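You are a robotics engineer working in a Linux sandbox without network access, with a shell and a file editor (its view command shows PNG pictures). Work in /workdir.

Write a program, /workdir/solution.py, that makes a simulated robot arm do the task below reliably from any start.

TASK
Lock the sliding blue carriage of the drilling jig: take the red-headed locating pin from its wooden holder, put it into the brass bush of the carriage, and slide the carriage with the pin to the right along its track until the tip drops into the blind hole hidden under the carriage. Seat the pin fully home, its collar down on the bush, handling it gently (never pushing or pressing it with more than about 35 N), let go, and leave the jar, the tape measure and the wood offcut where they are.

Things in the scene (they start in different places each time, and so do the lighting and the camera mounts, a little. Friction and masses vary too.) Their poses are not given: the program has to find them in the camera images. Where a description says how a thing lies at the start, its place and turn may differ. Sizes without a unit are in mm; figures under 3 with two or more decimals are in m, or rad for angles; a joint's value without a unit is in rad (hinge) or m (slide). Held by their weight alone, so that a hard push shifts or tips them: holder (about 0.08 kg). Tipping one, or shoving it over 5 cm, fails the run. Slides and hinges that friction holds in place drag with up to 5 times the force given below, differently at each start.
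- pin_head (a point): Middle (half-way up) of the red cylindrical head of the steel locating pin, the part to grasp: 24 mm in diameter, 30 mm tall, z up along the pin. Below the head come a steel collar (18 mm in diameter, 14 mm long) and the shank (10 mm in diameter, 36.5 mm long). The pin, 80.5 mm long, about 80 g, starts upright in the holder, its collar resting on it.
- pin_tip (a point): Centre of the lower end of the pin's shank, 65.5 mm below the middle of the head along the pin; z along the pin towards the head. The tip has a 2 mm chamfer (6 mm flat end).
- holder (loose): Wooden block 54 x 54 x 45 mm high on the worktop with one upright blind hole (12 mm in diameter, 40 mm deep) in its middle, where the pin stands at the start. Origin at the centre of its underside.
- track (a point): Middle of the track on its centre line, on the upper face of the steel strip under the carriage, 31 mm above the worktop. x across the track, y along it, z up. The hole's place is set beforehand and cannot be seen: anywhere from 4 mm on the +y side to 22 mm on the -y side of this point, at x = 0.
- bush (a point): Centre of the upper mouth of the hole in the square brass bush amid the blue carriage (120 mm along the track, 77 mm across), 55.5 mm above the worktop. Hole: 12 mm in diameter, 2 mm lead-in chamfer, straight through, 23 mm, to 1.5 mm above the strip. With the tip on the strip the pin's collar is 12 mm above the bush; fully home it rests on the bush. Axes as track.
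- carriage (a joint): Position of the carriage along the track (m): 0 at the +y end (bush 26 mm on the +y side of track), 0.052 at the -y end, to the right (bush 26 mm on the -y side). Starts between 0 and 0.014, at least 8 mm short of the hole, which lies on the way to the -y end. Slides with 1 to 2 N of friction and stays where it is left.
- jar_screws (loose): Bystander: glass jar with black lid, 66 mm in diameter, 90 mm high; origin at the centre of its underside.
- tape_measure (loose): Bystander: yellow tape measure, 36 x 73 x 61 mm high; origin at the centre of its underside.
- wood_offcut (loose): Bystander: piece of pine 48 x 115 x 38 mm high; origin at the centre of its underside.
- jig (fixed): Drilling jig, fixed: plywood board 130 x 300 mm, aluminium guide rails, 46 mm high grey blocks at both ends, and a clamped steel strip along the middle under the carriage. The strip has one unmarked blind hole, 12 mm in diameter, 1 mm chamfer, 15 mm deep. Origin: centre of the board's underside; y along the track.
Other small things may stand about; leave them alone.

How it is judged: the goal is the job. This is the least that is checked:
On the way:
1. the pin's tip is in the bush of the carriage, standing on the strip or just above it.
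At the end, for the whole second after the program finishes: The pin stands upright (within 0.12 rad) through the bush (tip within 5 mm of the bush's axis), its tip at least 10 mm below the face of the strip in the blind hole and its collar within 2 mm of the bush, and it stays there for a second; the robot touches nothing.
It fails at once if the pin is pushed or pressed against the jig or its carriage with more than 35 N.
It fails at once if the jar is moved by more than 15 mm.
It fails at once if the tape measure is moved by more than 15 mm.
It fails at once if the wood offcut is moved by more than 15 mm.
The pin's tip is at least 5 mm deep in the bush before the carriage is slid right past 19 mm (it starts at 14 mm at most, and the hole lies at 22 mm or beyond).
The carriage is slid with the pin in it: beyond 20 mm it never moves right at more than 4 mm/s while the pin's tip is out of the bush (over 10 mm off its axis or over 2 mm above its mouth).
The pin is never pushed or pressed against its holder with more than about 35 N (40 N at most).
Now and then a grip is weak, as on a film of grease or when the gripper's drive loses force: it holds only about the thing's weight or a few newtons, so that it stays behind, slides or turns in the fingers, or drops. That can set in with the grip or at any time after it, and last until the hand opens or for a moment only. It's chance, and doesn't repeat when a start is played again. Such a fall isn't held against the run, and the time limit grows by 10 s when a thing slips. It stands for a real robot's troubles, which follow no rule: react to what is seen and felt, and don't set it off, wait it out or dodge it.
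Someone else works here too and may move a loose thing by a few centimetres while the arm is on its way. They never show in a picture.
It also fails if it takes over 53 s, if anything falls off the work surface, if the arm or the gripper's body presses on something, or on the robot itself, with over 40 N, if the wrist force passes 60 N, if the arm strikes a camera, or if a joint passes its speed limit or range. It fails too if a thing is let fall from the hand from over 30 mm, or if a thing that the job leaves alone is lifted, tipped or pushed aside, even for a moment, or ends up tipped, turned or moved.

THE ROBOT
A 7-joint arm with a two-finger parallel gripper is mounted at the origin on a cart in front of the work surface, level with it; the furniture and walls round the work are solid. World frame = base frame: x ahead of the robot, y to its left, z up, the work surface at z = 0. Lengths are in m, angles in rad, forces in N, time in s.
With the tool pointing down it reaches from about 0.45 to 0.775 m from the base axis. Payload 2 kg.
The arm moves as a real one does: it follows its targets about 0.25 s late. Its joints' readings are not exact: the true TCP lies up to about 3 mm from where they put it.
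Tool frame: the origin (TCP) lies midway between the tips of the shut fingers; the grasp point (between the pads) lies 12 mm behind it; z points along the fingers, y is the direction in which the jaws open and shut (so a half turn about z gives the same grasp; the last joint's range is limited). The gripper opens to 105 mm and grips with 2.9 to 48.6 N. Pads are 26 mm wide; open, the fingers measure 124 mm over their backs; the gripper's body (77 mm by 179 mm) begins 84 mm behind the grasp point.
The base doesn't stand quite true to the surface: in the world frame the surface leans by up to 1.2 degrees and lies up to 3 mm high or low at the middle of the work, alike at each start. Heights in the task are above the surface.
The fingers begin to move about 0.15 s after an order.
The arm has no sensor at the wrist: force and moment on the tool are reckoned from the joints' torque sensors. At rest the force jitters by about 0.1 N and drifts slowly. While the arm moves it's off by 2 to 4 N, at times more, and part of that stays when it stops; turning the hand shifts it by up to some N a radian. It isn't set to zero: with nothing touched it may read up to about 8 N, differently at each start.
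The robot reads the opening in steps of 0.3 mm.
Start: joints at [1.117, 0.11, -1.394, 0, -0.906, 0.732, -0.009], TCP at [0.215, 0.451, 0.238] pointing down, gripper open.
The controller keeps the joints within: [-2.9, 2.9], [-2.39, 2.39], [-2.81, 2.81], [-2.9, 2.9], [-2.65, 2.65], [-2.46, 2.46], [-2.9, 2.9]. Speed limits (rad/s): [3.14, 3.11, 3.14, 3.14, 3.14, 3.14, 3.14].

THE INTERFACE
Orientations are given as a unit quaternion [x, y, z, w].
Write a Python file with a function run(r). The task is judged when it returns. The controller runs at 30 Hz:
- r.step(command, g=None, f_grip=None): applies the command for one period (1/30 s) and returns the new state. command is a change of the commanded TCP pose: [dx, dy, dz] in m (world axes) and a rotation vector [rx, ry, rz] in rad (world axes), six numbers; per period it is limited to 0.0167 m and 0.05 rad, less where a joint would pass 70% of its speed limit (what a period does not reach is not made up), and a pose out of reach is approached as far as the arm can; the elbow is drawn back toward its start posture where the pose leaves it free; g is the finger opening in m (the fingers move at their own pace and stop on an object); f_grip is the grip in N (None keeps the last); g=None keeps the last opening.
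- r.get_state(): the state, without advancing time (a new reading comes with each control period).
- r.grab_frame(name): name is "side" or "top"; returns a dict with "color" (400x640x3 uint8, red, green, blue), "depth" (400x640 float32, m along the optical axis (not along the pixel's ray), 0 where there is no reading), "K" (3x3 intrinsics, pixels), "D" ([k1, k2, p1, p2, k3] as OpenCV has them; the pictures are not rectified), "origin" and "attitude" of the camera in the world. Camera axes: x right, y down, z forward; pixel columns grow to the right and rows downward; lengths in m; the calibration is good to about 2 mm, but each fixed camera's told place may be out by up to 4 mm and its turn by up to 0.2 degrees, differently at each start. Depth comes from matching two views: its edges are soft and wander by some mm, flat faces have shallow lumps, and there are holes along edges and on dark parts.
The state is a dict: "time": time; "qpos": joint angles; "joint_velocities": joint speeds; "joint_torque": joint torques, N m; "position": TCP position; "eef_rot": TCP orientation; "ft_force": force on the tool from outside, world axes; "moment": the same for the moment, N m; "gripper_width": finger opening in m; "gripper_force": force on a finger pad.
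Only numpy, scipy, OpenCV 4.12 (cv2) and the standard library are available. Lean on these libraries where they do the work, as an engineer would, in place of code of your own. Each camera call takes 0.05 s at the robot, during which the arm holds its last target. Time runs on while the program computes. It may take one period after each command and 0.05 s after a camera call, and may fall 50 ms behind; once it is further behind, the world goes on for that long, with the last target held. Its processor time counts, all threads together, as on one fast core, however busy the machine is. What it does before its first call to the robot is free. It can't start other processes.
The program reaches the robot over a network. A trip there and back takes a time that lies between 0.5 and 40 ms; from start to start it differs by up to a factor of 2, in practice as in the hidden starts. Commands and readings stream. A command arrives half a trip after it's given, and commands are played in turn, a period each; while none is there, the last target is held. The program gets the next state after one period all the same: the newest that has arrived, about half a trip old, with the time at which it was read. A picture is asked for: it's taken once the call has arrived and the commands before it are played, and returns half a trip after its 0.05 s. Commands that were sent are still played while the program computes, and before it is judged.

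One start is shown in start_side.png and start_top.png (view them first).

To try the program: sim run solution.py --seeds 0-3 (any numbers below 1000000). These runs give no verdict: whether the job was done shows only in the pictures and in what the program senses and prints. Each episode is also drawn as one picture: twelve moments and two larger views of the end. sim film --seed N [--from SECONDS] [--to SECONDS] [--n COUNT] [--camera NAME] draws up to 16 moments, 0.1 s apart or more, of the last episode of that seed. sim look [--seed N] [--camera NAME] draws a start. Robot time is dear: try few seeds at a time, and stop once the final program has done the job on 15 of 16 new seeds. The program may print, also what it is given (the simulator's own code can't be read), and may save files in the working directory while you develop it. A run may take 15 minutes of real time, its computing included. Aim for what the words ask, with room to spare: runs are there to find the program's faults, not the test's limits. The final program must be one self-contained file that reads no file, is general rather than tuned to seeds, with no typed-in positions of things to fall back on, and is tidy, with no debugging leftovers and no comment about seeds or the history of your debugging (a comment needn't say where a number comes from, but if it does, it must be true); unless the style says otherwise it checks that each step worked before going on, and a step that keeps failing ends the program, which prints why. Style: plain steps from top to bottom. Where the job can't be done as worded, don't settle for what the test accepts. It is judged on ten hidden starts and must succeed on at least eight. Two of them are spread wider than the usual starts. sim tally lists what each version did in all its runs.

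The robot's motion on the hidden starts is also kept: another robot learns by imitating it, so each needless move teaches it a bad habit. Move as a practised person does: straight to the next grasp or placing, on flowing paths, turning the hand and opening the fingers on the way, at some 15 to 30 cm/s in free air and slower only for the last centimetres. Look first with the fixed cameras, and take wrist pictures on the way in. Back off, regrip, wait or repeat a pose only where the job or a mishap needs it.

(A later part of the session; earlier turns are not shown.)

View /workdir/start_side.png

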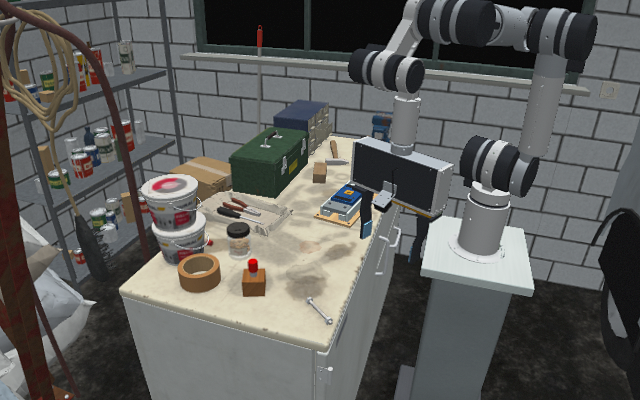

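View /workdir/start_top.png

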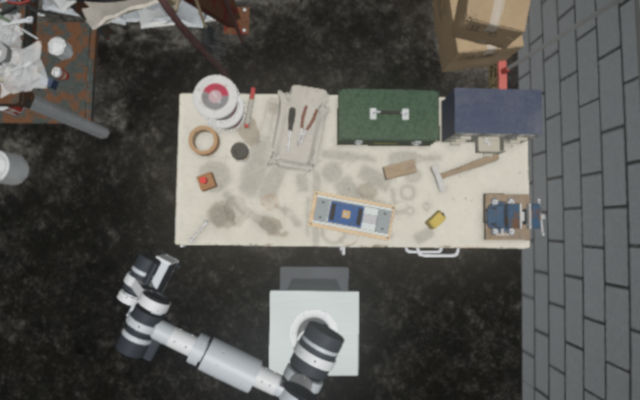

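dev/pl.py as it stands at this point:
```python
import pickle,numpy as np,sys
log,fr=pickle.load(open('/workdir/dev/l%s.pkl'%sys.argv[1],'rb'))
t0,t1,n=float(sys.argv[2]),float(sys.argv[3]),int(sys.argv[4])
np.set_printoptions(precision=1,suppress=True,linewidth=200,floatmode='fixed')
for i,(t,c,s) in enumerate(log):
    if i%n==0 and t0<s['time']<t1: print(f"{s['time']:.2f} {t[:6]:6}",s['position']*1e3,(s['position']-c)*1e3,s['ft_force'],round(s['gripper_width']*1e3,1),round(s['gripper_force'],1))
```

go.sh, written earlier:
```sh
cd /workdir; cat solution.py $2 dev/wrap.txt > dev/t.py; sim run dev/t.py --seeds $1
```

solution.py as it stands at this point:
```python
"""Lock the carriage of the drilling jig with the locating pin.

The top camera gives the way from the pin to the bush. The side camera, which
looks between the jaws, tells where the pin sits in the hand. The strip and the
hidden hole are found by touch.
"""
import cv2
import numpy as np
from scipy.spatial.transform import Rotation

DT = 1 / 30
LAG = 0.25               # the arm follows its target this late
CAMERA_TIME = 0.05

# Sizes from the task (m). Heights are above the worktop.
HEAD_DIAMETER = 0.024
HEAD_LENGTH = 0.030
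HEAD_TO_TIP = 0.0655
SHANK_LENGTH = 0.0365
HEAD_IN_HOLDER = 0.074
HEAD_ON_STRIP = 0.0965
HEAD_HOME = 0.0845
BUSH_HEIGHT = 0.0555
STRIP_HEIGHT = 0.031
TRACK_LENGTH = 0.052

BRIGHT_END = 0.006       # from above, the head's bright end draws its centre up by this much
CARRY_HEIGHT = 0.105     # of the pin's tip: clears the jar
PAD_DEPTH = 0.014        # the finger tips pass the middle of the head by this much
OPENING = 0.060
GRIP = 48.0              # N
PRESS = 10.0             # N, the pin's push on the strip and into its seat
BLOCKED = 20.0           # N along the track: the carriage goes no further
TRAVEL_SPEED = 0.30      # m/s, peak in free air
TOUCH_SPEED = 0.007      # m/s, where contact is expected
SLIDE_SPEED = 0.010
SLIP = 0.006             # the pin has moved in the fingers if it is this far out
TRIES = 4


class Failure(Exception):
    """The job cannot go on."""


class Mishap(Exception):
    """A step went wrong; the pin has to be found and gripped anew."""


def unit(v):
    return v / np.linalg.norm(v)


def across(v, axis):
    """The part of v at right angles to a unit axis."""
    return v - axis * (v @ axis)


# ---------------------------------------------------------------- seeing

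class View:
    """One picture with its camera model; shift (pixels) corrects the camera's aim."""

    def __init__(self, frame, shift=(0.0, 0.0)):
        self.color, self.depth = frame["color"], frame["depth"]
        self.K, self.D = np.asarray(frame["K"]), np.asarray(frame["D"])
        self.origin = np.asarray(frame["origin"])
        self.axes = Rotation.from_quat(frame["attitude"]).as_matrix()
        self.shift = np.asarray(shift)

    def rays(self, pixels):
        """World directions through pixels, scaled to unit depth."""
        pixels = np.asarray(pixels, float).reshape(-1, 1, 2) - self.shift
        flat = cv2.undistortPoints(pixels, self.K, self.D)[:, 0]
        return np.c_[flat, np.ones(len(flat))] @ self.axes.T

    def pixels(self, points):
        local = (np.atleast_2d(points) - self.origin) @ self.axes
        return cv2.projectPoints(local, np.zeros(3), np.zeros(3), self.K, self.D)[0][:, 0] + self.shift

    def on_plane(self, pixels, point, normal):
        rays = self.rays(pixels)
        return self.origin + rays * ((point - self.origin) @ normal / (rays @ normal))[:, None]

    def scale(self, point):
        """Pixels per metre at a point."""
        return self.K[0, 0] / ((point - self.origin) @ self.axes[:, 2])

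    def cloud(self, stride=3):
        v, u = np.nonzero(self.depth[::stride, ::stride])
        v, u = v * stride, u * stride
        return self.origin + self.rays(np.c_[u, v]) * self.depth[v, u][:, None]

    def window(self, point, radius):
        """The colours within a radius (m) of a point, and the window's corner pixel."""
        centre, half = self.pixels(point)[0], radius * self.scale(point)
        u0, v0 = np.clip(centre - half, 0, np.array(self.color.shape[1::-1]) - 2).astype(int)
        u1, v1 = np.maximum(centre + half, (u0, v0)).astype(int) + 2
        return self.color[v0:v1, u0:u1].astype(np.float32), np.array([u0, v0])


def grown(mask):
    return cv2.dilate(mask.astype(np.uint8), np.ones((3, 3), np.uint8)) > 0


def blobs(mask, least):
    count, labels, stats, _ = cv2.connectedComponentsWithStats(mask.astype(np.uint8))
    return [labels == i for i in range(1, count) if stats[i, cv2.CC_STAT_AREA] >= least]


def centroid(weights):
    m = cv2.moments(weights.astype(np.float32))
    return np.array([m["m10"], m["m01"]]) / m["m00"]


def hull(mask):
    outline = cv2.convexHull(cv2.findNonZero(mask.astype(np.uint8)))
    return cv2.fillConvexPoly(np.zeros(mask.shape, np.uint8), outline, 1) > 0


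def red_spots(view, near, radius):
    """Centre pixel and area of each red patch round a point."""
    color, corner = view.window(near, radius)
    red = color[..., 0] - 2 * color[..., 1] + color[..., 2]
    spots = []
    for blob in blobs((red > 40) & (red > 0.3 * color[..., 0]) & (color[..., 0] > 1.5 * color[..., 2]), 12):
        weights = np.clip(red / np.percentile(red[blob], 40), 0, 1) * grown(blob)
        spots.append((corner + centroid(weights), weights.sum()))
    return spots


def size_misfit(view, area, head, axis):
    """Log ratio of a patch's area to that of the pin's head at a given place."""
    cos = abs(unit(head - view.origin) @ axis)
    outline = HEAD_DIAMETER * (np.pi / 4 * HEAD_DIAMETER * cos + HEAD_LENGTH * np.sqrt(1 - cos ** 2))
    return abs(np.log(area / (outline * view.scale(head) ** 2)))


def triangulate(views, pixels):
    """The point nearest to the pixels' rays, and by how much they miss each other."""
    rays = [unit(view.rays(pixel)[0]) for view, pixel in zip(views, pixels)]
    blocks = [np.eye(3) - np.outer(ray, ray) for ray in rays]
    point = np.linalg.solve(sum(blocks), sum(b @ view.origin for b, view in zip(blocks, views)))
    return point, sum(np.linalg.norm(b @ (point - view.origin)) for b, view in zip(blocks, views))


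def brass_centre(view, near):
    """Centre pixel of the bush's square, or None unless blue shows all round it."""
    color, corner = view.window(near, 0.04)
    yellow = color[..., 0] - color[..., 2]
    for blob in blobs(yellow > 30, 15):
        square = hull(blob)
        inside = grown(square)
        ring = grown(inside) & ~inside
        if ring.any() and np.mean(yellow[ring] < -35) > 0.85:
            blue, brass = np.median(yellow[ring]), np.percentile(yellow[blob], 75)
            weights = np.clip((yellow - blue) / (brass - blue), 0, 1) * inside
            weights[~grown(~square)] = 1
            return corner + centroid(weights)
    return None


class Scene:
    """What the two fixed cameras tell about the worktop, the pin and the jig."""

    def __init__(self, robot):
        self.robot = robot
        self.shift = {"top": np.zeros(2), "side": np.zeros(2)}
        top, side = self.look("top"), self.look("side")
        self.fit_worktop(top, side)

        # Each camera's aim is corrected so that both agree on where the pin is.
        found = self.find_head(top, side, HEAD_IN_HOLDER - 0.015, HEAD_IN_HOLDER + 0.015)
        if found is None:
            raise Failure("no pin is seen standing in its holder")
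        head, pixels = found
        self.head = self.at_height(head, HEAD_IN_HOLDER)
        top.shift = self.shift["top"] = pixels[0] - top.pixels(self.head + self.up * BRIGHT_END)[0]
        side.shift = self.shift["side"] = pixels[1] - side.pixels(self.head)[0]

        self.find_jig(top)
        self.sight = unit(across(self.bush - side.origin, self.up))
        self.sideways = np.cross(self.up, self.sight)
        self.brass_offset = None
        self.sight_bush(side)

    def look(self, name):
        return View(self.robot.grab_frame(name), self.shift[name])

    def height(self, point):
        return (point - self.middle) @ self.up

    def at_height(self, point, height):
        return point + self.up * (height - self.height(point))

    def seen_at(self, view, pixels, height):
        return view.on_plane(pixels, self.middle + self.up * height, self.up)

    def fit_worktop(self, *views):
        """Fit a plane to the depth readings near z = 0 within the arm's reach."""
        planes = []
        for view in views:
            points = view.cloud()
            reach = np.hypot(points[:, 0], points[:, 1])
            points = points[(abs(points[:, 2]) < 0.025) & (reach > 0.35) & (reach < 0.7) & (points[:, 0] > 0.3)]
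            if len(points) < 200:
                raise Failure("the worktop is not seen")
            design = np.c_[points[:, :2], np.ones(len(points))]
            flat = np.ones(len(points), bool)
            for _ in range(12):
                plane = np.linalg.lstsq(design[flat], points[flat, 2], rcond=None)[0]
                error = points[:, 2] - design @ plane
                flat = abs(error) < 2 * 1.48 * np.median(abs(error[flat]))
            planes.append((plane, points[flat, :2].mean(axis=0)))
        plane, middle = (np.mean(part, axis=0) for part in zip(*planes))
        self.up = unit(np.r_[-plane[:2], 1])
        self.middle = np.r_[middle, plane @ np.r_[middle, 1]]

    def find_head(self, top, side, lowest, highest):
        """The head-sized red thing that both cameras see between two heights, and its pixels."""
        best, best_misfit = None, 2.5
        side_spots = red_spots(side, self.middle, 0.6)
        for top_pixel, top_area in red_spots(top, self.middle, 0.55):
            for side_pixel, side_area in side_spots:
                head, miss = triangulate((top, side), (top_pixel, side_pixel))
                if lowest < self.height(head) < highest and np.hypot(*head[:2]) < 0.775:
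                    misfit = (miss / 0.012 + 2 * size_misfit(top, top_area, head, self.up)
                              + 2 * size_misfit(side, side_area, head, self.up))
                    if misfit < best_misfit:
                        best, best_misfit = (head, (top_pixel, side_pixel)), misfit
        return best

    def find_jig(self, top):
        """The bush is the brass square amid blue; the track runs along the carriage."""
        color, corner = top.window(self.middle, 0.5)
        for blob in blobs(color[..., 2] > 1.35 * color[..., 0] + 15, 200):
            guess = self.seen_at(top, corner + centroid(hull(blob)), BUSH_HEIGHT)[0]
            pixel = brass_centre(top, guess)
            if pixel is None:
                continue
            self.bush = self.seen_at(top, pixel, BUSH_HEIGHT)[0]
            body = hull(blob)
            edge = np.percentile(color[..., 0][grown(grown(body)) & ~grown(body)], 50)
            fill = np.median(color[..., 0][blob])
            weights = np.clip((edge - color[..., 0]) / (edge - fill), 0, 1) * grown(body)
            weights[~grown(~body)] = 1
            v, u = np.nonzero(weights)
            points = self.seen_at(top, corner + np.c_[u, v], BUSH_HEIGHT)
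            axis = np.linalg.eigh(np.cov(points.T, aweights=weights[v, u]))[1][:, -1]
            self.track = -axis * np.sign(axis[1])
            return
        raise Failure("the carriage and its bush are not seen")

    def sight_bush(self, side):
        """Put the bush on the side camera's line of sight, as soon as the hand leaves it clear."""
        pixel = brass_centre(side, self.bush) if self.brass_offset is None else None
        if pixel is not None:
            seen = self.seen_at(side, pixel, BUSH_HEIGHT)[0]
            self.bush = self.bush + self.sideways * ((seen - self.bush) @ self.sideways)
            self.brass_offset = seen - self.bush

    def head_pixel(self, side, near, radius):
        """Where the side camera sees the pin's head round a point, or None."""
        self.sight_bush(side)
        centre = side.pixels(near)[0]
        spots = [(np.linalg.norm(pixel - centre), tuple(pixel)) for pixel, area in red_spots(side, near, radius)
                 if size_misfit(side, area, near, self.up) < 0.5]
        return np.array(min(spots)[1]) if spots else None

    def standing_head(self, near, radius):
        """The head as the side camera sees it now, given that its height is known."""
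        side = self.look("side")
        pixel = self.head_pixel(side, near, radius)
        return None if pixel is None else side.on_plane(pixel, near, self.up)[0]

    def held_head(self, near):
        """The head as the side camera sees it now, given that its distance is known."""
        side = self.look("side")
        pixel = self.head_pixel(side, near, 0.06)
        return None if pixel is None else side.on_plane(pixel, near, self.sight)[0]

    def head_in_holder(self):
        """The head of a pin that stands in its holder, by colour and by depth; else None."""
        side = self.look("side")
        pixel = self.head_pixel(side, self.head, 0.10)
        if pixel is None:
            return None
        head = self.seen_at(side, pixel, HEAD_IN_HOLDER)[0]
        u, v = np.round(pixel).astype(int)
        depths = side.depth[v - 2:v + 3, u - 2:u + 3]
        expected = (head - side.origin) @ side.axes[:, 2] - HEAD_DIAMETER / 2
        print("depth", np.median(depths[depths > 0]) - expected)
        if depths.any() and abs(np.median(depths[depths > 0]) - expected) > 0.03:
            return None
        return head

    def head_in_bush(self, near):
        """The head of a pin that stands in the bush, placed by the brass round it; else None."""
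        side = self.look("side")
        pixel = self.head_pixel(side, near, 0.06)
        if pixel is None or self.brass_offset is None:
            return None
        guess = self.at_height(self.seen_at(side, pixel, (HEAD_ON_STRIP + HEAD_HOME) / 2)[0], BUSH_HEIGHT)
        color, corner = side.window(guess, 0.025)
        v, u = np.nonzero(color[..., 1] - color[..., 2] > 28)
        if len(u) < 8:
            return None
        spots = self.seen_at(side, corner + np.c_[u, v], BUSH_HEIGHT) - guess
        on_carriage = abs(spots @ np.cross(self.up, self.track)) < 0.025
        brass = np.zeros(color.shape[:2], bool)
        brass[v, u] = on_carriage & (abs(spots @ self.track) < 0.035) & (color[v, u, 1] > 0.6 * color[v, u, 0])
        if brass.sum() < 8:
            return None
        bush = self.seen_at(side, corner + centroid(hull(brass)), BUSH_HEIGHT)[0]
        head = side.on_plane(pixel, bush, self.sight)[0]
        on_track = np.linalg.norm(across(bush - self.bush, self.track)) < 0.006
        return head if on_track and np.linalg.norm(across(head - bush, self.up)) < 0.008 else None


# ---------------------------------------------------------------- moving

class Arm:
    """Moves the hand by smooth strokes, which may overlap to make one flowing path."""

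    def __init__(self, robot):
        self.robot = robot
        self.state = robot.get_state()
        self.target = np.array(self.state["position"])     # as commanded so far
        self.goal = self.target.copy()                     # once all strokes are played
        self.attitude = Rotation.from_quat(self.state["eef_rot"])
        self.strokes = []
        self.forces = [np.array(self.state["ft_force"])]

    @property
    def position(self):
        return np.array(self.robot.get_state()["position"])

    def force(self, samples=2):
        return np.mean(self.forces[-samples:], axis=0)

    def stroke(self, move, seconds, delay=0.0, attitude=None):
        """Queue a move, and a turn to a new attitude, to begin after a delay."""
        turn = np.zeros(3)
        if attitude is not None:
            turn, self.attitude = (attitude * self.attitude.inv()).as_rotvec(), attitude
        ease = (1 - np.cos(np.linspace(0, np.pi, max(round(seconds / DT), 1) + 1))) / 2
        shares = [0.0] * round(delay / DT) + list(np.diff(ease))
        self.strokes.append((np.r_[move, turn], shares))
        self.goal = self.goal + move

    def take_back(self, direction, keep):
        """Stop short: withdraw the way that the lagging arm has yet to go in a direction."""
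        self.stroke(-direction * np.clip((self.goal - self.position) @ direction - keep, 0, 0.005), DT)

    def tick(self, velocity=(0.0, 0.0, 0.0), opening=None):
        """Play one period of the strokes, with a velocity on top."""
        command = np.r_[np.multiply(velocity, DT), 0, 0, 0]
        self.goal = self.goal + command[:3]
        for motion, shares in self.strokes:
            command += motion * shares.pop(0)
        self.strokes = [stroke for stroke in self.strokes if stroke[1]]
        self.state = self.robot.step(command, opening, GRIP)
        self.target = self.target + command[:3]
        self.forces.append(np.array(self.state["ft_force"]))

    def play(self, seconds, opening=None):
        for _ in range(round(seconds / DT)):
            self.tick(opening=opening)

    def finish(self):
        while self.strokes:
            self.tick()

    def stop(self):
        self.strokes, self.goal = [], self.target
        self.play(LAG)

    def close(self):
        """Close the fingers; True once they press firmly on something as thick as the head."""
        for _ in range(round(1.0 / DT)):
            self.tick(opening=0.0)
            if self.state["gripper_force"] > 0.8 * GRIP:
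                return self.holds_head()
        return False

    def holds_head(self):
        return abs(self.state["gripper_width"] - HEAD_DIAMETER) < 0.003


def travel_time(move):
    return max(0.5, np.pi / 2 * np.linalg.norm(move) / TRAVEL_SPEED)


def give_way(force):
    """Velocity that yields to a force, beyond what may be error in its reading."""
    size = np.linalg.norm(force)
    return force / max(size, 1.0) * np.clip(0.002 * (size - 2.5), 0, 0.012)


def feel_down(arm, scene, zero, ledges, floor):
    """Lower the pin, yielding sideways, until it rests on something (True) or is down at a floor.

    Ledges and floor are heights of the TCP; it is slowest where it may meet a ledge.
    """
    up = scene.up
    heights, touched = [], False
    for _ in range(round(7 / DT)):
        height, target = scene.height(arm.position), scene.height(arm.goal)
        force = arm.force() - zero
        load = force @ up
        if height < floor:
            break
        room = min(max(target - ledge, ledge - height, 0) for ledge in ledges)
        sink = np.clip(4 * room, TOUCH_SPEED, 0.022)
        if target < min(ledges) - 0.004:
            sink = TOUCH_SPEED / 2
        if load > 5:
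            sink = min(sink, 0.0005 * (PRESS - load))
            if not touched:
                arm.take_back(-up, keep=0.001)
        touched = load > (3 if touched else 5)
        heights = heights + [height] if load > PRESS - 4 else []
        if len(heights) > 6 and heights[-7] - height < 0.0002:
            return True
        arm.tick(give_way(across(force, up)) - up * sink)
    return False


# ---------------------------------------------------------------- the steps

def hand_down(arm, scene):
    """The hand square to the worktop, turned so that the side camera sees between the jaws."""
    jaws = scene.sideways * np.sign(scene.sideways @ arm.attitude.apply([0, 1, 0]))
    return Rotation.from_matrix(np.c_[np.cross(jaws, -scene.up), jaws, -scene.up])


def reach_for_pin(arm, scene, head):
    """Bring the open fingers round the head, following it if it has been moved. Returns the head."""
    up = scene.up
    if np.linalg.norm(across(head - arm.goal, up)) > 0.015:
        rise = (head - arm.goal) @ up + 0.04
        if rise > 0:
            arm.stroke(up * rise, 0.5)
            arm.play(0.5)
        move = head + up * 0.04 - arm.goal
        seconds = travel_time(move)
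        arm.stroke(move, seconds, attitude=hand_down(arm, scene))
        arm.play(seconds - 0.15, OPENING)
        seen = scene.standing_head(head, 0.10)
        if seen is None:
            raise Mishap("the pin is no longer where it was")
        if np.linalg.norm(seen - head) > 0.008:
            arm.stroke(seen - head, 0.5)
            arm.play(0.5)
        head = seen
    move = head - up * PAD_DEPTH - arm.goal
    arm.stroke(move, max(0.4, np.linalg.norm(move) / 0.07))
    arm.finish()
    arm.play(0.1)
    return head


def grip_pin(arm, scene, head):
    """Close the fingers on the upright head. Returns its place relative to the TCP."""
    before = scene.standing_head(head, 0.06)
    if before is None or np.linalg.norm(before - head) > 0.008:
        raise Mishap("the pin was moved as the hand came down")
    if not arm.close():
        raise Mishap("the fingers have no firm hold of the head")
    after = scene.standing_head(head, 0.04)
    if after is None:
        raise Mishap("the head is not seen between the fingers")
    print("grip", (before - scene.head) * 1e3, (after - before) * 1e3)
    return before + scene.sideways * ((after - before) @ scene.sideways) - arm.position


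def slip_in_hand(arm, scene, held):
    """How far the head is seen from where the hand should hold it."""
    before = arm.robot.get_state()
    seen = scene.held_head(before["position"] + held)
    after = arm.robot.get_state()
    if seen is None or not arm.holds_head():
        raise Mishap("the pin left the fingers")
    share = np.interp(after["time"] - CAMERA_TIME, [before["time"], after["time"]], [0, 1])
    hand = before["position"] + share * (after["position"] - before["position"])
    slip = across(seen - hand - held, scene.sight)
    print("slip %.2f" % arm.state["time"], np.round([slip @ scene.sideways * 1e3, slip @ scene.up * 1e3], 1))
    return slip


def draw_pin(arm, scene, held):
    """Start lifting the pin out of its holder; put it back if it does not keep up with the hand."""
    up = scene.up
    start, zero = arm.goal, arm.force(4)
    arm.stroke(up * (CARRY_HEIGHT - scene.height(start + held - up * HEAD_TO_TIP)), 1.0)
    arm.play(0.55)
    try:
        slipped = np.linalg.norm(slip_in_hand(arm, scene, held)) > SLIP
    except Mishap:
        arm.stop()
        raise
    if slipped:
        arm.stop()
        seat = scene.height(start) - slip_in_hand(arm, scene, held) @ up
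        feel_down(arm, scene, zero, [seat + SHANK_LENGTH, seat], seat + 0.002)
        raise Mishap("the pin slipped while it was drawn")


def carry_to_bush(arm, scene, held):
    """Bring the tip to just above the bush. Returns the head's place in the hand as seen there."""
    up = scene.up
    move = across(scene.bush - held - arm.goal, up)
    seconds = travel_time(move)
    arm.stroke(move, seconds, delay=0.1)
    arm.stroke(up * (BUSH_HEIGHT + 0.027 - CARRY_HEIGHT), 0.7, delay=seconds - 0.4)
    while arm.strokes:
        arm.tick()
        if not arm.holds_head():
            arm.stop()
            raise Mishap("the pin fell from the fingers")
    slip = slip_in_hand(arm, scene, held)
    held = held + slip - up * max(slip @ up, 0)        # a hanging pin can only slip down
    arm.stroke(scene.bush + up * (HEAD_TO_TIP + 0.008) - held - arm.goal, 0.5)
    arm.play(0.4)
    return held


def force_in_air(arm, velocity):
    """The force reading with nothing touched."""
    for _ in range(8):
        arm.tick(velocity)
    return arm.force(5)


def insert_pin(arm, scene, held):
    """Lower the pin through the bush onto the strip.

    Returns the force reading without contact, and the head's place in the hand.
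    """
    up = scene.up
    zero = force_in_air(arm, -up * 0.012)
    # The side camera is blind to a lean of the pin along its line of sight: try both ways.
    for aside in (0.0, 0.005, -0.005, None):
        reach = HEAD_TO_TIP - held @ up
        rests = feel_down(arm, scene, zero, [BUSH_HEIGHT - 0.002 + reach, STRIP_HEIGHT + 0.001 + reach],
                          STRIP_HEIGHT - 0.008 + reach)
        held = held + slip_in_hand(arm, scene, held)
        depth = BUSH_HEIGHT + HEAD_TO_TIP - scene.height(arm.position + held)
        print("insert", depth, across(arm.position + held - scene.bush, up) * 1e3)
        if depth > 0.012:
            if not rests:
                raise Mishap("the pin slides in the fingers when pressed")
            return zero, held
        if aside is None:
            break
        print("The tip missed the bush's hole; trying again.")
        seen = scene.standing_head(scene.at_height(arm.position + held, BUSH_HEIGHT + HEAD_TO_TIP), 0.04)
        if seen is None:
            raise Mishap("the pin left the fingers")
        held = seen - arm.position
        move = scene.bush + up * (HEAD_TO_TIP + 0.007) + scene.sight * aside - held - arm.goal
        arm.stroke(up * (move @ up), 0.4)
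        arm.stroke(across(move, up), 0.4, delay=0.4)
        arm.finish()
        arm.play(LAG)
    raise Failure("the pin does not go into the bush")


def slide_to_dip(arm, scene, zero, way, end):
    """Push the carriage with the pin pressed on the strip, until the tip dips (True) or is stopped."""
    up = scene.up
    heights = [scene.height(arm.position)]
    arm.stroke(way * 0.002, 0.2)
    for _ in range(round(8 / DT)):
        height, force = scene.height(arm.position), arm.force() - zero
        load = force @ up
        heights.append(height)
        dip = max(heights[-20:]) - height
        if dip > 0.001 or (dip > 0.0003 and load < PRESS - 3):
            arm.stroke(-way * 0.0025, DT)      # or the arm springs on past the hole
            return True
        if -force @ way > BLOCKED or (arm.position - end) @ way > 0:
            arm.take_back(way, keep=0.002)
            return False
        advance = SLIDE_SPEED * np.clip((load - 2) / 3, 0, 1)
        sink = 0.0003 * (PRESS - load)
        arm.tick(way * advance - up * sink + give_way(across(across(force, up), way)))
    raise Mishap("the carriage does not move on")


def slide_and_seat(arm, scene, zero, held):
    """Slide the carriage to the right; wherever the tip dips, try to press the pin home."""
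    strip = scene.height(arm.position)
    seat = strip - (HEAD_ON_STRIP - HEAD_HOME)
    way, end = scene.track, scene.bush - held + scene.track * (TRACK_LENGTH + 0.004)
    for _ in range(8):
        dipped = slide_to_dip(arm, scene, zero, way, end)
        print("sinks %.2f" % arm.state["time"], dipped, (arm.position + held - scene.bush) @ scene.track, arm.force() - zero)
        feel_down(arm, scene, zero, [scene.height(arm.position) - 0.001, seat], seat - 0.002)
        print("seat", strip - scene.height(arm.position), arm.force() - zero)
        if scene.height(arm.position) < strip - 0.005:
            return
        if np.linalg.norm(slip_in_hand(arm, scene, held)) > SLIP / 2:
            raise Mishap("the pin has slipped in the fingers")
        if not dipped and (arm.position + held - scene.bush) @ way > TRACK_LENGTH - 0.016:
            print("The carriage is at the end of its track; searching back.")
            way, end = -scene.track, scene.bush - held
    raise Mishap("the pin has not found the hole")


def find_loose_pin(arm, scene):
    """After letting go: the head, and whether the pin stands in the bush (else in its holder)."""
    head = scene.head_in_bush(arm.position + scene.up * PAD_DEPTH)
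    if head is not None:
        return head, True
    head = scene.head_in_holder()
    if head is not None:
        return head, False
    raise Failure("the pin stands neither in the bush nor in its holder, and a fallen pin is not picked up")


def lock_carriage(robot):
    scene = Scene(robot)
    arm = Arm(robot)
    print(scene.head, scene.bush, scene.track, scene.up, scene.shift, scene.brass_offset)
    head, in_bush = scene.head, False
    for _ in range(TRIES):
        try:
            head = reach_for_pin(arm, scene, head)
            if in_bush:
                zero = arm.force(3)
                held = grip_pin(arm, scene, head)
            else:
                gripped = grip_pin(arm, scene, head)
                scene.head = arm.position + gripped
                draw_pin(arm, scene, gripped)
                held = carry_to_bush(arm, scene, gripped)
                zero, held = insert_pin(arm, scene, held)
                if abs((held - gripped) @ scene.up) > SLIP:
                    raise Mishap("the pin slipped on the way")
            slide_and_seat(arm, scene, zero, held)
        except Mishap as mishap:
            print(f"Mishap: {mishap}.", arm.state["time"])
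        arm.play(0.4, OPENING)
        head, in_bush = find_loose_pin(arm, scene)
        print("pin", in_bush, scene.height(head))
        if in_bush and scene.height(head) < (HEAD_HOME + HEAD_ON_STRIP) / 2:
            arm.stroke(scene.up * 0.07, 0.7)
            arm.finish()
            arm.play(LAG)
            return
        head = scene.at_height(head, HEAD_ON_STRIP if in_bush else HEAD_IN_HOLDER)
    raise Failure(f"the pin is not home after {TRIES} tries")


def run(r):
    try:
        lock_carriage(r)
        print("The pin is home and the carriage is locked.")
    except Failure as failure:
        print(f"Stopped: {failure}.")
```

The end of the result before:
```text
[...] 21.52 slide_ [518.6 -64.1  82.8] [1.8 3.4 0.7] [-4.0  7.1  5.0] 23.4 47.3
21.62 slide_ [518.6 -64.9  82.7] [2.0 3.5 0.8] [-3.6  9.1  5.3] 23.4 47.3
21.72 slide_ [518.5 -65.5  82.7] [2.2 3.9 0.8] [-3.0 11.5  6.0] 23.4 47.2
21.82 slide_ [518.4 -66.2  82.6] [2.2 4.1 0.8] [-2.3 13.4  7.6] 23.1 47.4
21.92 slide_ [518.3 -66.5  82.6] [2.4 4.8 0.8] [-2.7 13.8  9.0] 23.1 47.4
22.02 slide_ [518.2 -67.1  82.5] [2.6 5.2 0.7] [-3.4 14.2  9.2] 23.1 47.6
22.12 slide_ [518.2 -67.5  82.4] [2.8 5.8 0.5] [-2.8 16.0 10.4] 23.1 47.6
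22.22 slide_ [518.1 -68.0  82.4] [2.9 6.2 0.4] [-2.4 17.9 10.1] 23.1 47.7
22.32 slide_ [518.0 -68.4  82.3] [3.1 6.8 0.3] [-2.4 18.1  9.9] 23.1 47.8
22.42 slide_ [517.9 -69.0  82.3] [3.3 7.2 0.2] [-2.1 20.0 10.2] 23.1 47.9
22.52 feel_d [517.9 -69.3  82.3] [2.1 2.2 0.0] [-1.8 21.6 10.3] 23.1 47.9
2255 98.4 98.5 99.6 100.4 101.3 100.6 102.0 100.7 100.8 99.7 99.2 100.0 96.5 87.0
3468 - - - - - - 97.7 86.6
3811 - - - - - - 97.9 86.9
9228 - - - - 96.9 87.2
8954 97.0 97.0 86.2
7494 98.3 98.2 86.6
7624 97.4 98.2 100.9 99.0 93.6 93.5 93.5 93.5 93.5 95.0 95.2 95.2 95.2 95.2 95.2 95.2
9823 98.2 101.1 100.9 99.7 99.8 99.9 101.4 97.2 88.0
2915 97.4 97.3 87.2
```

```bash
cd /workdir; python3 - <<'E'
s=open('solution.py').read()
def rep(a,b):
    global s
    assert a in s,a
    s=s.replace(a,b)
rep("def feel_down(arm, scene, zero, ledges, floor):","def feel_down(arm, scene, zero, ledges, floor, push=PRESS):")
rep("sink = min(sink, 0.0005 * (PRESS - load))","sink = min(sink, 0.0005 * (push - load))")
rep('''        heights = heights + [height] if load > PRESS - 4 else []
        if len(heights) > 6 and heights[-7] - height < 0.0002:
''','''        heights = heights + [height] if load > push - 4 else []
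        patience = 6 if np.linalg.norm(across(force, up)) < 6 else 20
        if len(heights) > patience and heights[-patience] - height < 0.0002:
''')
rep("keep, 0, 0.005), DT)","keep, 0, 0.012), DT)")
rep("PRESS = 10.0             # N, the pin's push on the strip and into its seat","PRESS = 10.0             # N, the pin's push on the strip\nSEAT = 16.0              # N, the push that sends it home")
rep("CARRY_HEIGHT =","BRASS_BIAS = 0.004       # from the side, the brass seems this much nearer than the pin in it\nCARRY_HEIGHT =")
rep("            seen = self.seen_at(side, pixel, BUSH_HEIGHT)[0]\n","            seen = self.seen_at(side, pixel, BUSH_HEIGHT)[0] + self.sight * BRASS_BIAS\n")
a=s.index("        bush = self.seen_at(side, corner + centroid(hull(brass))"); b=s.index("# ---------------------------------------------------------------- moving")
s=s[:a]+'''        bush = self.seen_at(side, corner + centroid(hull(brass)), BUSH_HEIGHT)[0] + self.sight * BRASS_BIAS
        over_bush = side.on_plane(pixel, bush, self.sight)[0]
        if (np.linalg.norm(across(over_bush - bush, self.up)) > 0.008
                or not -0.005 < self.height(over_bush) - HEAD_HOME < 0.02):
            return None
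        head = side.on_plane(pixel, bush - self.brass_offset, self.sight)[0]
        return head, self.height(over_bush) - HEAD_HOME


'''+s[b:]
rep('''"""The head of a pin that stands in the bush, placed by the brass round it; else None."""''','''"""The head of a pin that stands in the bush and the gap under its collar; else None."""''')
rep("move = scene.bush + up * (HEAD_TO_TIP + 0.007) + scene.sight * aside - held - arm.goal","move = scene.bush + scene.brass_offset + scene.sight * aside + up * (HEAD_TO_TIP + 0.007) - held - arm.goal")
a=s.index("def slide_to_dip"); b=s.index("def run(r)")
s=s[:a]+'''def slide_to_dip(arm, scene, zero, way, end):
    """Push the carriage with the pin pressed on the strip, until the tip dips (True) or is stopped."""
    up = scene.up
    heights = []
    arm.stroke(way * 0.003, 0.2)
    for _ in range(round(8 / DT)):
        height, force = scene.height(arm.position), arm.force() - zero
        load = force @ up
        heights.append(height)
        dip = max(heights[-20:]) - height
        dipped = dip > 0.001 or (dip > 0.0003 and load < PRESS - 3)
        if dipped or -force @ way > BLOCKED or (arm.position - end) @ way > 0:
            arm.take_back(way, keep=0.001)     # or the arm springs on past the hole
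            return dipped
        advance = SLIDE_SPEED * np.clip((load - 2) / 3, 0, 1)
        sink = 0.0003 * (PRESS - load)
        arm.tick(way * advance - up * sink + give_way(across(across(force, up), way)))
    raise Mishap("the carriage does not move on")


def slide_and_seat(arm, scene, zero, held):
    """Slide the carriage to the right; wherever the tip dips, try to press the pin home."""
    track = scene.track
    strip = scene.height(arm.position)
    seat = strip - (HEAD_ON_STRIP - HEAD_HOME)
    first = scene.bush - held
    last = first + track * (TRACK_LENGTH + 0.01)
    way, end = track, last
    for _ in range(8):
        dipped = slide_to_dip(arm, scene, zero, way, end)
        stop = arm.position
        print("sinks %.2f" % arm.state["time"], dipped, (stop - first) @ track, arm.force() - zero)
        feel_down(arm, scene, zero, [scene.height(stop) - 0.001, seat], seat - 0.002, SEAT)
        print("seat", strip - scene.height(arm.position), (arm.position - stop) @ way, arm.force() - zero)
        if scene.height(arm.position) < strip - 0.004:
            return
        if np.linalg.norm(slip_in_hand(arm, scene, held)) > SLIP / 2:
            raise Mishap("the pin has slipped in the fingers")
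        if dipped and (arm.position - stop) @ way > 0.0045:
            print("The tip has run past the hole; going back.")
            way, end = -way, stop - way * 0.003
        elif not dipped and ((stop - end) @ way > 0 or (stop - first) @ way > TRACK_LENGTH - 0.016):
            print("No hole this way; searching the other way.")
            way, end = (-track, first) if way @ track > 0 else (track, last)
    raise Mishap("the pin has not found the hole")


def put_pin_in_bush(arm, scene, head):
    """From the holder onto the strip. Returns the force reading without contact and the hold."""
    gripped = grip_pin(arm, scene, head)
    scene.head = arm.position + gripped
    draw_pin(arm, scene, gripped)
    held = carry_to_bush(arm, scene, gripped)
    zero, held = insert_pin(arm, scene, held)
    if abs((held - gripped) @ scene.up) > SLIP:
        raise Mishap("the pin slipped on the way")
    return zero, held


def lock_carriage(robot):
    scene = Scene(robot)
    arm = Arm(robot)
    print(scene.head, scene.bush, scene.track, scene.up, scene.shift, scene.brass_offset)
    head, in_bush = scene.head, False
    for _ in range(TRIES):
        try:
            head = reach_for_pin(arm, scene, head)
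            if in_bush:
                zero, held = arm.force(3), grip_pin(arm, scene, head)
            else:
                zero, held = put_pin_in_bush(arm, scene, head)
            slide_and_seat(arm, scene, zero, held)
        except Mishap as mishap:
            print(f"Mishap: {mishap}.", arm.state["time"])

        # Let go and see where the pin stands.
        arm.play(0.4, OPENING)
        seen = scene.head_in_bush(arm.position + scene.up * PAD_DEPTH)
        in_bush = seen is not None
        if in_bush:
            head, gap = seen
            print("gap", gap)
            if gap < 0.004:
                arm.stroke(scene.up * 0.07, 0.7)
                arm.finish()
                arm.play(LAG)
                return
        else:
            head = scene.head_in_holder()
            if head is None:
                raise Failure("the pin has fallen over")
    raise Failure(f"the pin is not home after {TRIES} tries")


'''+s[b:]
open('solution.py','w').write(s)
E
sed -i "s/; self.brass_offset=self.brass_offset+self.sight\*.008/; self.brass_offset=self.brass_offset+self.sight*.008/" dev/inj.txt
sh dev/go.sh 0,3,4,5 dev/inj.txt | grep -v '^    slip'
```

```text
seed 0: ran (26.32 s)
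  peaks (forces smoothed over 0.04 s; joint_speed as a share of its limit): {'wrist_N': 18.94, 'joint_speed': 0.33}
  printed:
    KEY 2255
    [0.569 0.318 0.084] [ 0.525 -0.024  0.058] [-0.242 -0.97  -0.021] [-0.002 -0.021  1.   ] {'top': array([ 0.392, -0.334]), 'side': array([1.3  , 2.312])} [ 0.001 -0.003 -0.   ]
    MODE grease
    grip [-0.01  -0.022 -0.   ] [4.764 1.595 0.044]
    insert 0.02410629996978038 [0.676 0.161 0.005]
    sinks 10.82 True 0.0008699064380615436 [ 0.989 -0.793  8.408]
    seat 0.014126722816895657 0.0013048187337430196 [-0.351  0.155  7.937]
    gap 0.01474173838872879
    grip [ -49.145 -343.061   19.317] [3.064 1.173 0.032]
    sinks 16.75 True -0.0015101010374051853 [-1.897  6.296  4.769]
    seat 0.0005702546780936985 0.0001328895107923993 [-3.113  2.231 14.781]
    sinks 21.02 True 0.025949591114472845 [-0.15   5.128  6.35 ]
    seat 0.011870920697606896 -0.0014563201749833797 [-2.099 -0.954 17.057]
    gap 0.00029921693649113956
    The pin is home and the carriage is locked.
seed 3: ran (20.47 s)
  peaks (forces smoothed over 0.04 s; joint_speed as a share of its limit): {'wrist_N': 30.79, 'joint_speed': 0.35}
  printed:
    KEY 9228
    [0.508 0.365 0.088] [ 0.456 -0.034  0.063] [ 0.048 -0.999 -0.015] [-0.007 -0.015  1.   ] {'top': array([0.583, 0.293]), 'side': array([-0.228,  0.572])} [ 0.002 -0.009 -0.   ]
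    MODE miss
    grip [0.003 0.002 0.   ] [1.611 0.882 0.025]
    insert 0.0006483154266450908 [ 0.299 -0.299 -0.003]
    The tip missed the bush's hole; trying again.
    insert 0.024182395318418134 [ 2.625 -8.897 -0.12 ]
    sinks 14.68 True 0.026390624124690596 [-0.2    7.294  5.739]
    seat 0.012327407841541294 0.0015528567684688652 [-2.709  4.846 30.403]
    gap 0.0008373958786179747
    The pin is home and the carriage is locked.
seed 4: ran (20.1 s)
  peaks (forces smoothed over 0.04 s; joint_speed as a share of its limit): {'wrist_N': 20.57, 'joint_speed': 0.33}
  printed:
    KEY 7624
    [0.558 0.39  0.083] [0.54  0.014 0.055] [-0.207 -0.978 -0.023] [-0.006 -0.022  1.   ] {'top': array([-0.029,  0.021]), 'side': array([-0.181, -2.263])} [-0.001  0.004  0.   ]
    MODE moved
    grip [-25.302  30.56    0.519] [1.976 0.047 0.013]
    insert 0.027556128427644086 [0.182 0.176 0.005]
    sinks 14.89 True 0.02671227489463343 [0.793 4.508 5.574]
    seat 0.012094400009652811 0.00022530416070519818 [-4.013 -3.315 16.433]
    gap -0.00010585075320096449
    The pin is home and the carriage is locked.
seed 5: ran (25.5 s)
  peaks (forces smoothed over 0.04 s; joint_speed as a share of its limit): {'wrist_N': 22.93, 'joint_speed': 0.36}
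  printed:
    KEY 9823
    [0.496 0.193 0.077] [ 0.516 -0.022  0.054] [-0.108 -0.994 -0.022] [-0.012 -0.02   1.   ] {'top': array([ 0.017, -0.129]), 'side': array([ 0.183, -1.243])} [-0.001  0.002  0.   ]
    MODE greaseslide
    grip [-0.01  -0.006 -0.   ] [1.884 0.079 0.024]
    insert 0.02620578084313624 [0.287 0.23  0.008]
    sinks 10.97 True 0.006487216617334431 [0.573 1.813 6.182]
    seat 0.014016527932359787 0.0023541452285929525 [-1.188 -0.87  10.191]
    gap 0.012324366571935877
    grip [  16.954 -221.547   17.452] [ 1.354 -0.732  0.001]
    sinks 17.97 True 0.00792515454265961 [-1.144  5.024  3.13 ]
    seat 0.0006099022732563575 6.662640970824664e-05 [-1.992  3.075 19.435]
    sinks 20.41 True 0.016582863814373495 [0.607 4.719 6.863]
    seat 0.011899742422268461 -0.0007166826237595212 [-3.149 -1.414 16.441]
    gap 0.0003564003817856376
    The pin is home and the carriage is locked.
seed 0 drawn, picture: /workdir/pics/film_38_0.png
seed 3 drawn, picture: /workdir/pics/film_38_3.png
seed 4 drawn, picture: /workdir/pics/film_38_4.png
seed 5 drawn, picture: /workdir/pics/film_38_5.png
4 run
```

```bash
cd /workdir; python3 dev/pl.py 9228 14.4 18.2 2; echo; python3 dev/pl.py 7624 14.7 18 3
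```

```text
14.41 slide_ [460.7 -58.9  87.8] [ 0.0  5.8 -1.1] [ 0.3  8.3 10.1] 23.1 48.0
14.47 slide_ [460.8 -59.6  87.8] [ 0.0  5.8 -1.2] [-0.1  8.4  9.8] 23.1 48.0
14.54 slide_ [460.7 -60.3  87.7] [-0.0  5.8 -1.2] [-1.1  8.8  9.2] 23.1 48.0
14.61 slide_ [460.7 -61.0  87.6] [-0.1  5.7 -1.3] [-1.2  8.5  7.9] 23.1 48.0
14.68 slide_ [460.7 -61.7  87.5] [-0.2  5.7 -1.4] [-0.8  8.0  4.5] 23.1 48.0
14.74 feel_d [460.5 -62.4  87.2] [-0.1 -0.3 -1.3] [-0.1  8.0  3.2] 23.1 48.0
14.81 feel_d [460.5 -62.7  87.0] [-0.2 -1.3 -1.0] [-0.2  6.7  2.8] 23.1 48.0
14.88 feel_d [460.5 -62.7  87.0] [-0.3 -1.8 -0.5] [-0.1  6.8  2.7] 23.1 48.0
14.94 feel_d [460.5 -62.7  87.0] [-0.4 -2.3 -0.1] [-0.1  6.8  2.5] 23.1 48.0
15.01 feel_d [460.5 -62.7  87.0] [-0.5 -2.9  0.4] [-0.5  6.4  2.5] 23.1 48.0
15.07 feel_d [460.5 -62.6  87.0] [-0.5 -3.2  0.8] [-0.7  4.9  2.2] 23.1 48.0
15.14 feel_d [460.5 -62.2  86.9] [-0.6 -3.1  1.3] [-1.2  3.0  0.8] 23.1 48.0
15.21 feel_d [460.4 -61.7  86.6] [-0.7 -2.6  1.4] [-1.6  0.5 -0.3] 23.1 48.0
15.28 feel_d [460.4 -61.4  86.2] [-0.7 -2.4  1.5] [-1.4  0.2  0.6] 23.1 48.0
15.34 feel_d [460.6 -61.1  86.0] [-0.4 -2.1  1.7] [-1.1 -0.9  1.9] 23.1 48.0
15.41 feel_d [460.7 -60.8  85.8] [-0.3 -1.8  2.0] [-1.0 -2.3  0.3] 23.1 48.0
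15.47 feel_d [460.8 -60.6  85.6] [-0.2 -1.5  2.3] [-1.0 -3.2 -0.1] 23.1 48.0
15.54 feel_d [460.9 -60.3  85.4] [-0.2 -1.1  2.5] [-1.2 -3.9  0.4] 23.1 48.0
15.61 feel_d [460.9 -60.2  85.2] [-0.1 -0.7  2.8] [-2.0 -3.9  1.2] 23.1 48.0
15.68 feel_d [460.9 -60.2  85.0] [-0.1 -0.4  3.0] [-1.3 -4.1  2.0] 23.1 48.0
15.74 feel_d [461.0 -60.2  84.7] [ 0.0 -0.1  3.3] [-0.9 -4.2  2.2] 23.1 48.0
15.81 feel_d [461.0 -60.2  84.2] [-0.0  0.2  3.2] [-1.1 -4.7  4.1] 23.1 48.0
15.88 feel_d [461.0 -60.2  83.5] [-0.1  0.5  3.2] [-1.7 -4.8  3.8] 23.1 48.0
15.94 feel_d [460.9 -60.2  82.9] [-0.1  0.8  3.4] [-1.8 -4.9  4.8] 23.1 48.0
16.01 feel_d [460.9 -60.2  82.3] [0.0 1.3 0.9] [-1.6 -5.0  4.5] 23.1 48.0
16.07 feel_d [460.9 -60.2  81.7] [0.0 1.7 1.1] [-2.2 -4.9  3.1] 23.1 48.0
16.14 feel_d [460.9 -60.2  81.4] [0.1 2.0 2.0] [-2.9 -5.3  4.5] 23.1 48.0
16.21 feel_d [461.0 -60.2  81.5] [0.3 2.5 2.9] [-2.7 -5.3  4.4] 23.1 48.0
16.27 feel_d [461.0 -60.2  81.4] [0.4 2.9 3.5] [-3.2 -5.1  5.1] 23.1 48.0
16.34 feel_d [461.0 -60.2  80.9] [0.5 3.3 3.4] [-2.8 -5.2  4.6] 23.1 48.0
16.41 feel_d [461.0 -60.2  80.2] [0.7 3.7 3.0] [-3.3 -5.4  5.0] 23.1 48.0
16.48 feel_d [461.0 -60.2  79.5] [0.8 4.2 2.7] [-3.2 -5.0  5.2] 23.1 48.0
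16.54 feel_d [460.9 -60.2  79.0] [0.9 4.6 2.6] [-3.6 -4.4  4.4] 23.1 48.0
16.61 feel_d [461.0 -60.6  78.7] [1.1 4.5 2.7] [-3.1 -1.5  5.0] 23.1 48.0
16.68 feel_d [461.0 -61.4  78.2] [1.2 3.8 2.6] [-3.4  1.2  4.3] 23.1 48.0
16.74 feel_d [461.0 -62.1  77.8] [1.2 3.1 2.5] [-2.2  2.9  3.8] 23.1 48.0
16.81 feel_d [460.9 -62.3  77.2] [1.1 2.8 2.4] [-2.4  3.7  3.2] 23.1 48.0
16.88 feel_d [460.8 -62.7  76.8] [1.1 2.3 2.4] [-1.8  5.6  3.1] 23.1 48.0
16.94 feel_d [460.8 -63.0  76.3] [1.0 1.6 2.4] [-1.9  7.1  3.8] 23.1 48.0
17.01 feel_d [460.8 -63.2  76.0] [1.1 0.9 2.6] [-1.8  6.8  8.3] 23.1 48.0
17.07 feel_d [460.8 -63.2  75.9] [1.1 0.3 2.8] [-2.0  6.8  9.8] 23.1 48.0
17.14 feel_d [460.8 -63.2  75.9] [ 1.2 -0.2  2.9] [-2.3  7.2 12.5] 23.1 48.0
17.21 feel_d [460.8 -63.2  75.8] [ 1.3 -0.8  3.0] [-2.5  6.9 15.4] 23.1 48.0
17.27 feel_d [460.8 -63.2  75.8] [ 1.5 -1.4  2.9] [-3.1  6.8 18.3] 23.1 48.0
17.34 feel_d [460.8 -63.2  75.7] [ 1.6 -1.9  2.8] [-3.5  7.2 21.0] 23.1 48.0
17.41 feel_d [460.8 -63.2  75.7] [ 1.8 -2.6  2.6] [-4.1  7.3 23.4] 23.1 48.0
17.48 feel_d [460.8 -63.2  75.7] [ 2.1 -3.2  2.3] [-4.0  7.0 25.1] 23.1 48.0
17.54 feel_d [460.8 -63.2  75.6] [ 2.3 -3.8  1.9] [-3.9  7.0 26.7] 23.1 48.0
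17.61 feel_d [460.8 -63.2  75.6] [ 2.5 -4.4  1.5] [-3.6  6.8 28.8] 23.1 48.0
17.68 feel_d [460.8 -63.1  75.6] [ 2.7 -4.8  1.1] [-4.0  4.4 30.6] 23.1 48.0
17.74 lock_c [460.8 -62.8  75.6] [ 2.7 -4.6  1.0] [-4.5  1.6 32.1] 23.1 48.0
17.81 lock_c [460.7 -62.6  75.6] [ 2.7 -4.4  1.1] [-3.9 -1.3 28.5] 23.1 48.0
17.88 lock_c [460.7 -62.3  75.0] [ 2.6 -4.1  0.5] [0.2 3.1 0.2] 25.3 0.0
17.94 lock_c [458.9 -61.7  73.3] [ 0.9 -3.4 -1.2] [-0.1  1.3  0.5] 34.0 0.0
18.01 lock_c [458.0 -61.0  72.5] [-0.0 -2.7 -2.0] [-0.2  0.7  0.7] 45.0 0.0
18.07 lock_c [458.0 -60.2  72.5] [-0.0 -1.9 -2.0] [ 0.0 -0.1  0.6] 55.3 0.0

14.76 slide_ [534.3 -12.0  83.1] [ 3.3 10.1 -1.6] [0.8 4.1 7.8] 23.1 48.0
14.86 slide_ [534.0 -13.1  82.8] [ 3.2 10.0 -1.8] [0.5 3.6 4.9] 23.1 48.0
14.96 feel_d [533.6 -14.6  82.3] [ 0.8 -0.5 -1.9] [2.5 1.2 0.8] 23.1 48.0
15.06 feel_d [533.2 -15.5  82.5] [ 0.2 -1.7 -0.8] [ 3.1  0.3 -3.7] 23.1 48.0
15.16 feel_d [533.1 -15.5  82.6] [-0.1 -1.8 -0.0] [ 4.4  0.1 -4.5] 23.1 48.0
15.26 feel_d [533.0 -15.7  82.6] [-0.5 -2.2  0.7] [ 5.1  0.1 -4.6] 23.1 48.0
15.36 feel_d [532.9 -15.6  82.6] [-1.1 -2.3  1.4] [ 4.4 -0.5 -3.2] 23.1 48.0
15.46 feel_d [532.8 -15.2  82.6] [-1.6 -2.0  2.1] [ 2.9 -1.3 -1.1] 23.1 48.0
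15.56 feel_d [532.5 -14.7  82.5] [-2.0 -1.5  2.7] [ 2.1 -3.0 -1.4] 23.1 48.0
15.66 feel_d [532.4 -14.1  82.5] [-2.1 -0.9  3.4] [ 1.0 -2.7 -0.7] 23.1 48.0
15.76 feel_d [532.4 -13.7  81.8] [-2.1 -0.5  3.3] [ 1.9 -2.2  0.2] 23.1 48.0
15.86 feel_d [532.7 -13.5  80.7] [-1.8 -0.4  2.9] [ 0.3 -3.5  0.5] 23.1 48.0
15.96 feel_d [532.7 -13.4  79.6] [-1.8 -0.3  2.5] [ 0.8 -2.9 -0.6] 23.1 48.0
16.06 feel_d [533.0 -13.4  78.8] [-1.5 -0.3  2.7] [ 0.2 -3.2 -0.7] 23.1 48.0
16.16 feel_d [533.6 -13.3  78.3] [-0.9 -0.2  3.4] [-1.3 -3.2 -1.0] 23.1 48.0
16.26 feel_d [533.9 -13.4  77.8] [-0.5 -0.3  4.1] [-3.1 -4.4 -1.7] 23.1 48.0
16.36 feel_d [534.2 -13.4  77.1] [ 0.1 -0.1  4.3] [-4.8 -5.9 -0.8] 23.1 48.0
16.46 feel_d [534.4 -13.5  76.5] [0.8 0.4 4.4] [-5.4 -6.0  0.3] 23.1 48.0
16.56 feel_d [534.3 -13.4  75.4] [1.4 0.9 4.0] [-4.3 -4.6 -0.0] 23.1 48.0
16.66 feel_d [534.3 -13.5  74.4] [1.7 1.2 3.7] [-3.3 -4.4 -0.2] 23.1 48.0
16.76 feel_d [534.1 -13.4  73.1] [1.8 1.5 3.1] [-2.3 -4.5 -0.6] 23.1 48.0
16.86 feel_d [534.0 -13.4  71.9] [1.8 1.7 2.7] [-1.8 -4.6 -0.8] 23.1 48.0
16.96 feel_d [533.9 -13.4  71.3] [1.9 1.8 2.7] [-2.8 -4.8  5.7] 23.1 48.0
17.06 feel_d [533.9 -13.4  71.2] [2.2 2.1 1.4] [-3.6 -4.7  9.2] 23.1 48.0
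17.16 feel_d [533.9 -13.4  71.2] [2.5 2.3 1.6] [-3.7 -4.6 10.7] 23.1 48.0
17.26 feel_d [533.9 -13.5  71.2] [2.8 2.6 1.7] [-3.9 -4.9 13.5] 23.1 48.0
17.36 lock_c [533.9 -13.5  71.1] [2.9 2.7 1.6] [-4.1 -4.4 16.5] 23.1 48.0
17.46 lock_c [533.9 -13.4  71.1] [2.9 2.7 1.6] [-4.1 -4.7 19.3] 23.1 48.0
17.56 lock_c [533.6 -13.4  69.5] [2.7 2.7 0.0] [ 0.1 -1.4 -0.8] 34.0 0.0
17.66 lock_c [532.5 -14.1  68.7] [ 1.6  2.1 -0.8] [ 1.1 -0.7 -0.1] 50.5 0.0
17.82 lock_c [532.3 -15.6  68.6] [ 1.4  0.6 -2.5] [ 1.4 -0.8 -0.1] 59.6 0.0
17.93 lock_c [532.4 -16.1  69.0] [ 1.5  0.3 -9.8] [ 0.8 -1.0 -0.6] 59.9 0.0
```

```bash
cd /workdir; python3 - <<'E'
s=open('solution.py').read()
def rep(a,b):
    global s
    assert a in s,a
    s=s.replace(a,b)
rep("np.clip(0.002 * (size - 2.5), 0, 0.012)","np.clip(0.001 * (size - 3), 0, 0.012)")
rep('''        heights = heights + [height] if load > push - 4 else []
        patience = 6 if np.linalg.norm(across(force, up)) < 6 else 20
        if len(heights) > patience and heights[-patience] - height < 0.0002:
''','''        # Short of the lowest ledge the pin may only be binding: push harder and yield for longer.
        arrived = height < min(ledges) + 0.001
        heights = heights + [height] if load > (PRESS if arrived else push) - 4 else []
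        patience = 5 if arrived or load > push + 4 or np.linalg.norm(across(force, up)) < 6 else 20
        if len(heights) > patience and heights[-patience] - height < 0.0002:
''')
rep("        arm.play(0.4, OPENING)\n","        arm.take_back(-scene.up, keep=0.0)\n        arm.play(0.4, OPENING)\n")
open('solution.py','w').write(s)
E
echo "CUT=45" > dev/cut.txt; sh dev/go.sh 10-17 dev/cut.txt | grep -v "^    \[\|drawn\|printed"
```

```text
seed 10: ran (3.61 s)
  peaks (forces smoothed over 0.04 s; joint_speed as a share of its limit): {'wrist_N': 0.74, 'joint_speed': 0.41}
    KEY 3228
    Mishap: the pin is no longer where it was. 1.6
    Stopped: the pin has fallen over.
seed 11: ran (18.01 s, 0.05 s of it while the program computed)
  peaks (forces smoothed over 0.04 s; joint_speed as a share of its limit): {'wrist_N': 18.78, 'joint_speed': 0.37}
    KEY 8028
    grip [-0.075 -0.01  -0.001] [2.229 0.2   0.014]
    slip 3.60 [ 0.1 -1.5]
    slip 6.04 [-1.7 -0.4]
    slip 9.97 [-0.4 -0.7]
    insert 0.02597934581950491 [0.209 0.095 0.003]
    sinks 12.91 True 0.0256874757209917 [4.442 3.05  4.746]
    seat 0.011956858384625194 0.0004755054032306274 [-3.511 -2.646 12.375]
    gap 0.0017052151278318661
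    The pin is home and the carriage is locked.
seed 12: ran (18.2 s)
  peaks (forces smoothed over 0.04 s; joint_speed as a share of its limit): {'wrist_N': 20.49, 'joint_speed': 0.35}
    KEY 5831
    grip [-0.005 -0.01  -0.   ] [4.119 0.91  0.046]
    slip 3.76 [ 0.1 -0.2]
    slip 5.89 [-1.3 -1.7]
    slip 10.19 [ 0.4 -0.1]
    insert 0.027064614260245035 [0.622 0.299 0.01 ]
    sinks 13.12 True 0.021368238145674904 [-0.481  8.834  6.317]
    seat 0.012059078758309486 -0.000520915653388463 [-2.301 -3.778 10.509]
    gap 0.0007960044562674018
    The pin is home and the carriage is locked.
seed 13: ran (16.55 s)
  peaks (forces smoothed over 0.04 s; joint_speed as a share of its limit): {'wrist_N': 22.11, 'joint_speed': 0.4}
    KEY 2701
    grip [ 0.001 -0.     0.   ] [4.585 1.49  0.066]
    slip 3.50 [ 0.  -0.2]
    slip 5.74 [ 0.6 -3.8]
    slip 9.78 [-0.2 -0.7]
    insert 0.02599295338418056 [0.154 0.027 0.002]
    sinks 11.43 True 0.009457966471421839 [-0.336  4.038  3.33 ]
    seat 0.011942719964094475 0.0009725084632371576 [-2.839 -1.385 10.286]
    gap 0.0009762757001782613
    The pin is home and the carriage is locked.
seed 14: ran (19.76 s)
  peaks (forces smoothed over 0.04 s; joint_speed as a share of its limit): {'wrist_N': 16.05, 'joint_speed': 0.3}
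    KEY 5385
    grip [ 0.015 -0.006 -0.   ] [2.748 0.058 0.005]
    slip 3.97 [-0.2 -1.1]
    slip 6.35 [-0.7 -1.4]
    slip 10.53 [-0.3 -0.2]
    insert 0.02676062785152511 [-0.067  0.338  0.007]
    sinks 14.65 True 0.03610489725431006 [2.071 4.259 5.617]
    seat 0.012059284007965798 0.000710526869910498 [-1.035 -3.448 12.074]
    gap -0.00040982877409115326
    The pin is home and the carriage is locked.
seed 15: ran (16.42 s)
  peaks (forces smoothed over 0.04 s; joint_speed as a share of its limit): {'wrist_N': 20.22, 'joint_speed': 0.39}
    KEY 4814
    grip [ 0.013 -0.025 -0.001] [2.1   0.398 0.007]
    slip 3.62 [ 0.2 -1.3]
    slip 5.48 [-0.5  0.3]
    slip 9.38 [-0.2 -0.4]
    insert 0.0251869748420904 [-0.115  0.308  0.006]
    sinks 11.35 True 0.0143197110267076 [0.364 2.739 5.795]
    seat 0.011998199562616607 0.0006729300801948071 [-1.434 -2.261  9.491]
    gap 0.00026627011800518796
    The pin is home and the carriage is locked.
seed 16: ran (18.7 s)
  peaks (forces smoothed over 0.04 s; joint_speed as a share of its limit): {'wrist_N': 19.73, 'joint_speed': 0.32}
    KEY 4324
    grip [0.009 0.002 0.   ] [1.482 0.298 0.015]
    slip 4.01 [ 0.2 -1.4]
    slip 5.68 [-2.  -0.5]
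    slip 9.62 [ 0.1 -0.3]
    insert 0.025454972373394447 [0.457 0.242 0.007]
    sinks 13.68 True 0.03457800119976564 [2.248 2.946 5.739]
    seat 0.012054412983368623 0.000748333988173628 [-1.155 -1.753 11.963]
    gap -3.143398915025908e-05
    The pin is home and the carriage is locked.
seed 17: ran (16.8 s)
  peaks (forces smoothed over 0.04 s; joint_speed as a share of its limit): {'wrist_N': 14.49, 'joint_speed': 0.39}
    KEY 5143
    grip [ 0.024 -0.023 -0.   ] [-1.061 -0.392 -0.016]
    slip 3.76 [-0.1 -0.1]
    slip 5.76 [-0.7 -0.1]
    slip 9.89 [-0.1 -0.3]
    insert 0.026174530387744435 [0.309 0.201 0.006]
    sinks 12.03 True 0.013619924077320652 [0.653 4.945 4.583]
    seat 0.012009840834191474 -8.479851124563975e-05 [-3.566  0.941  8.992]
    gap 0.0008080641361097735
    The pin is home and the carriage is locked.
8 run
```

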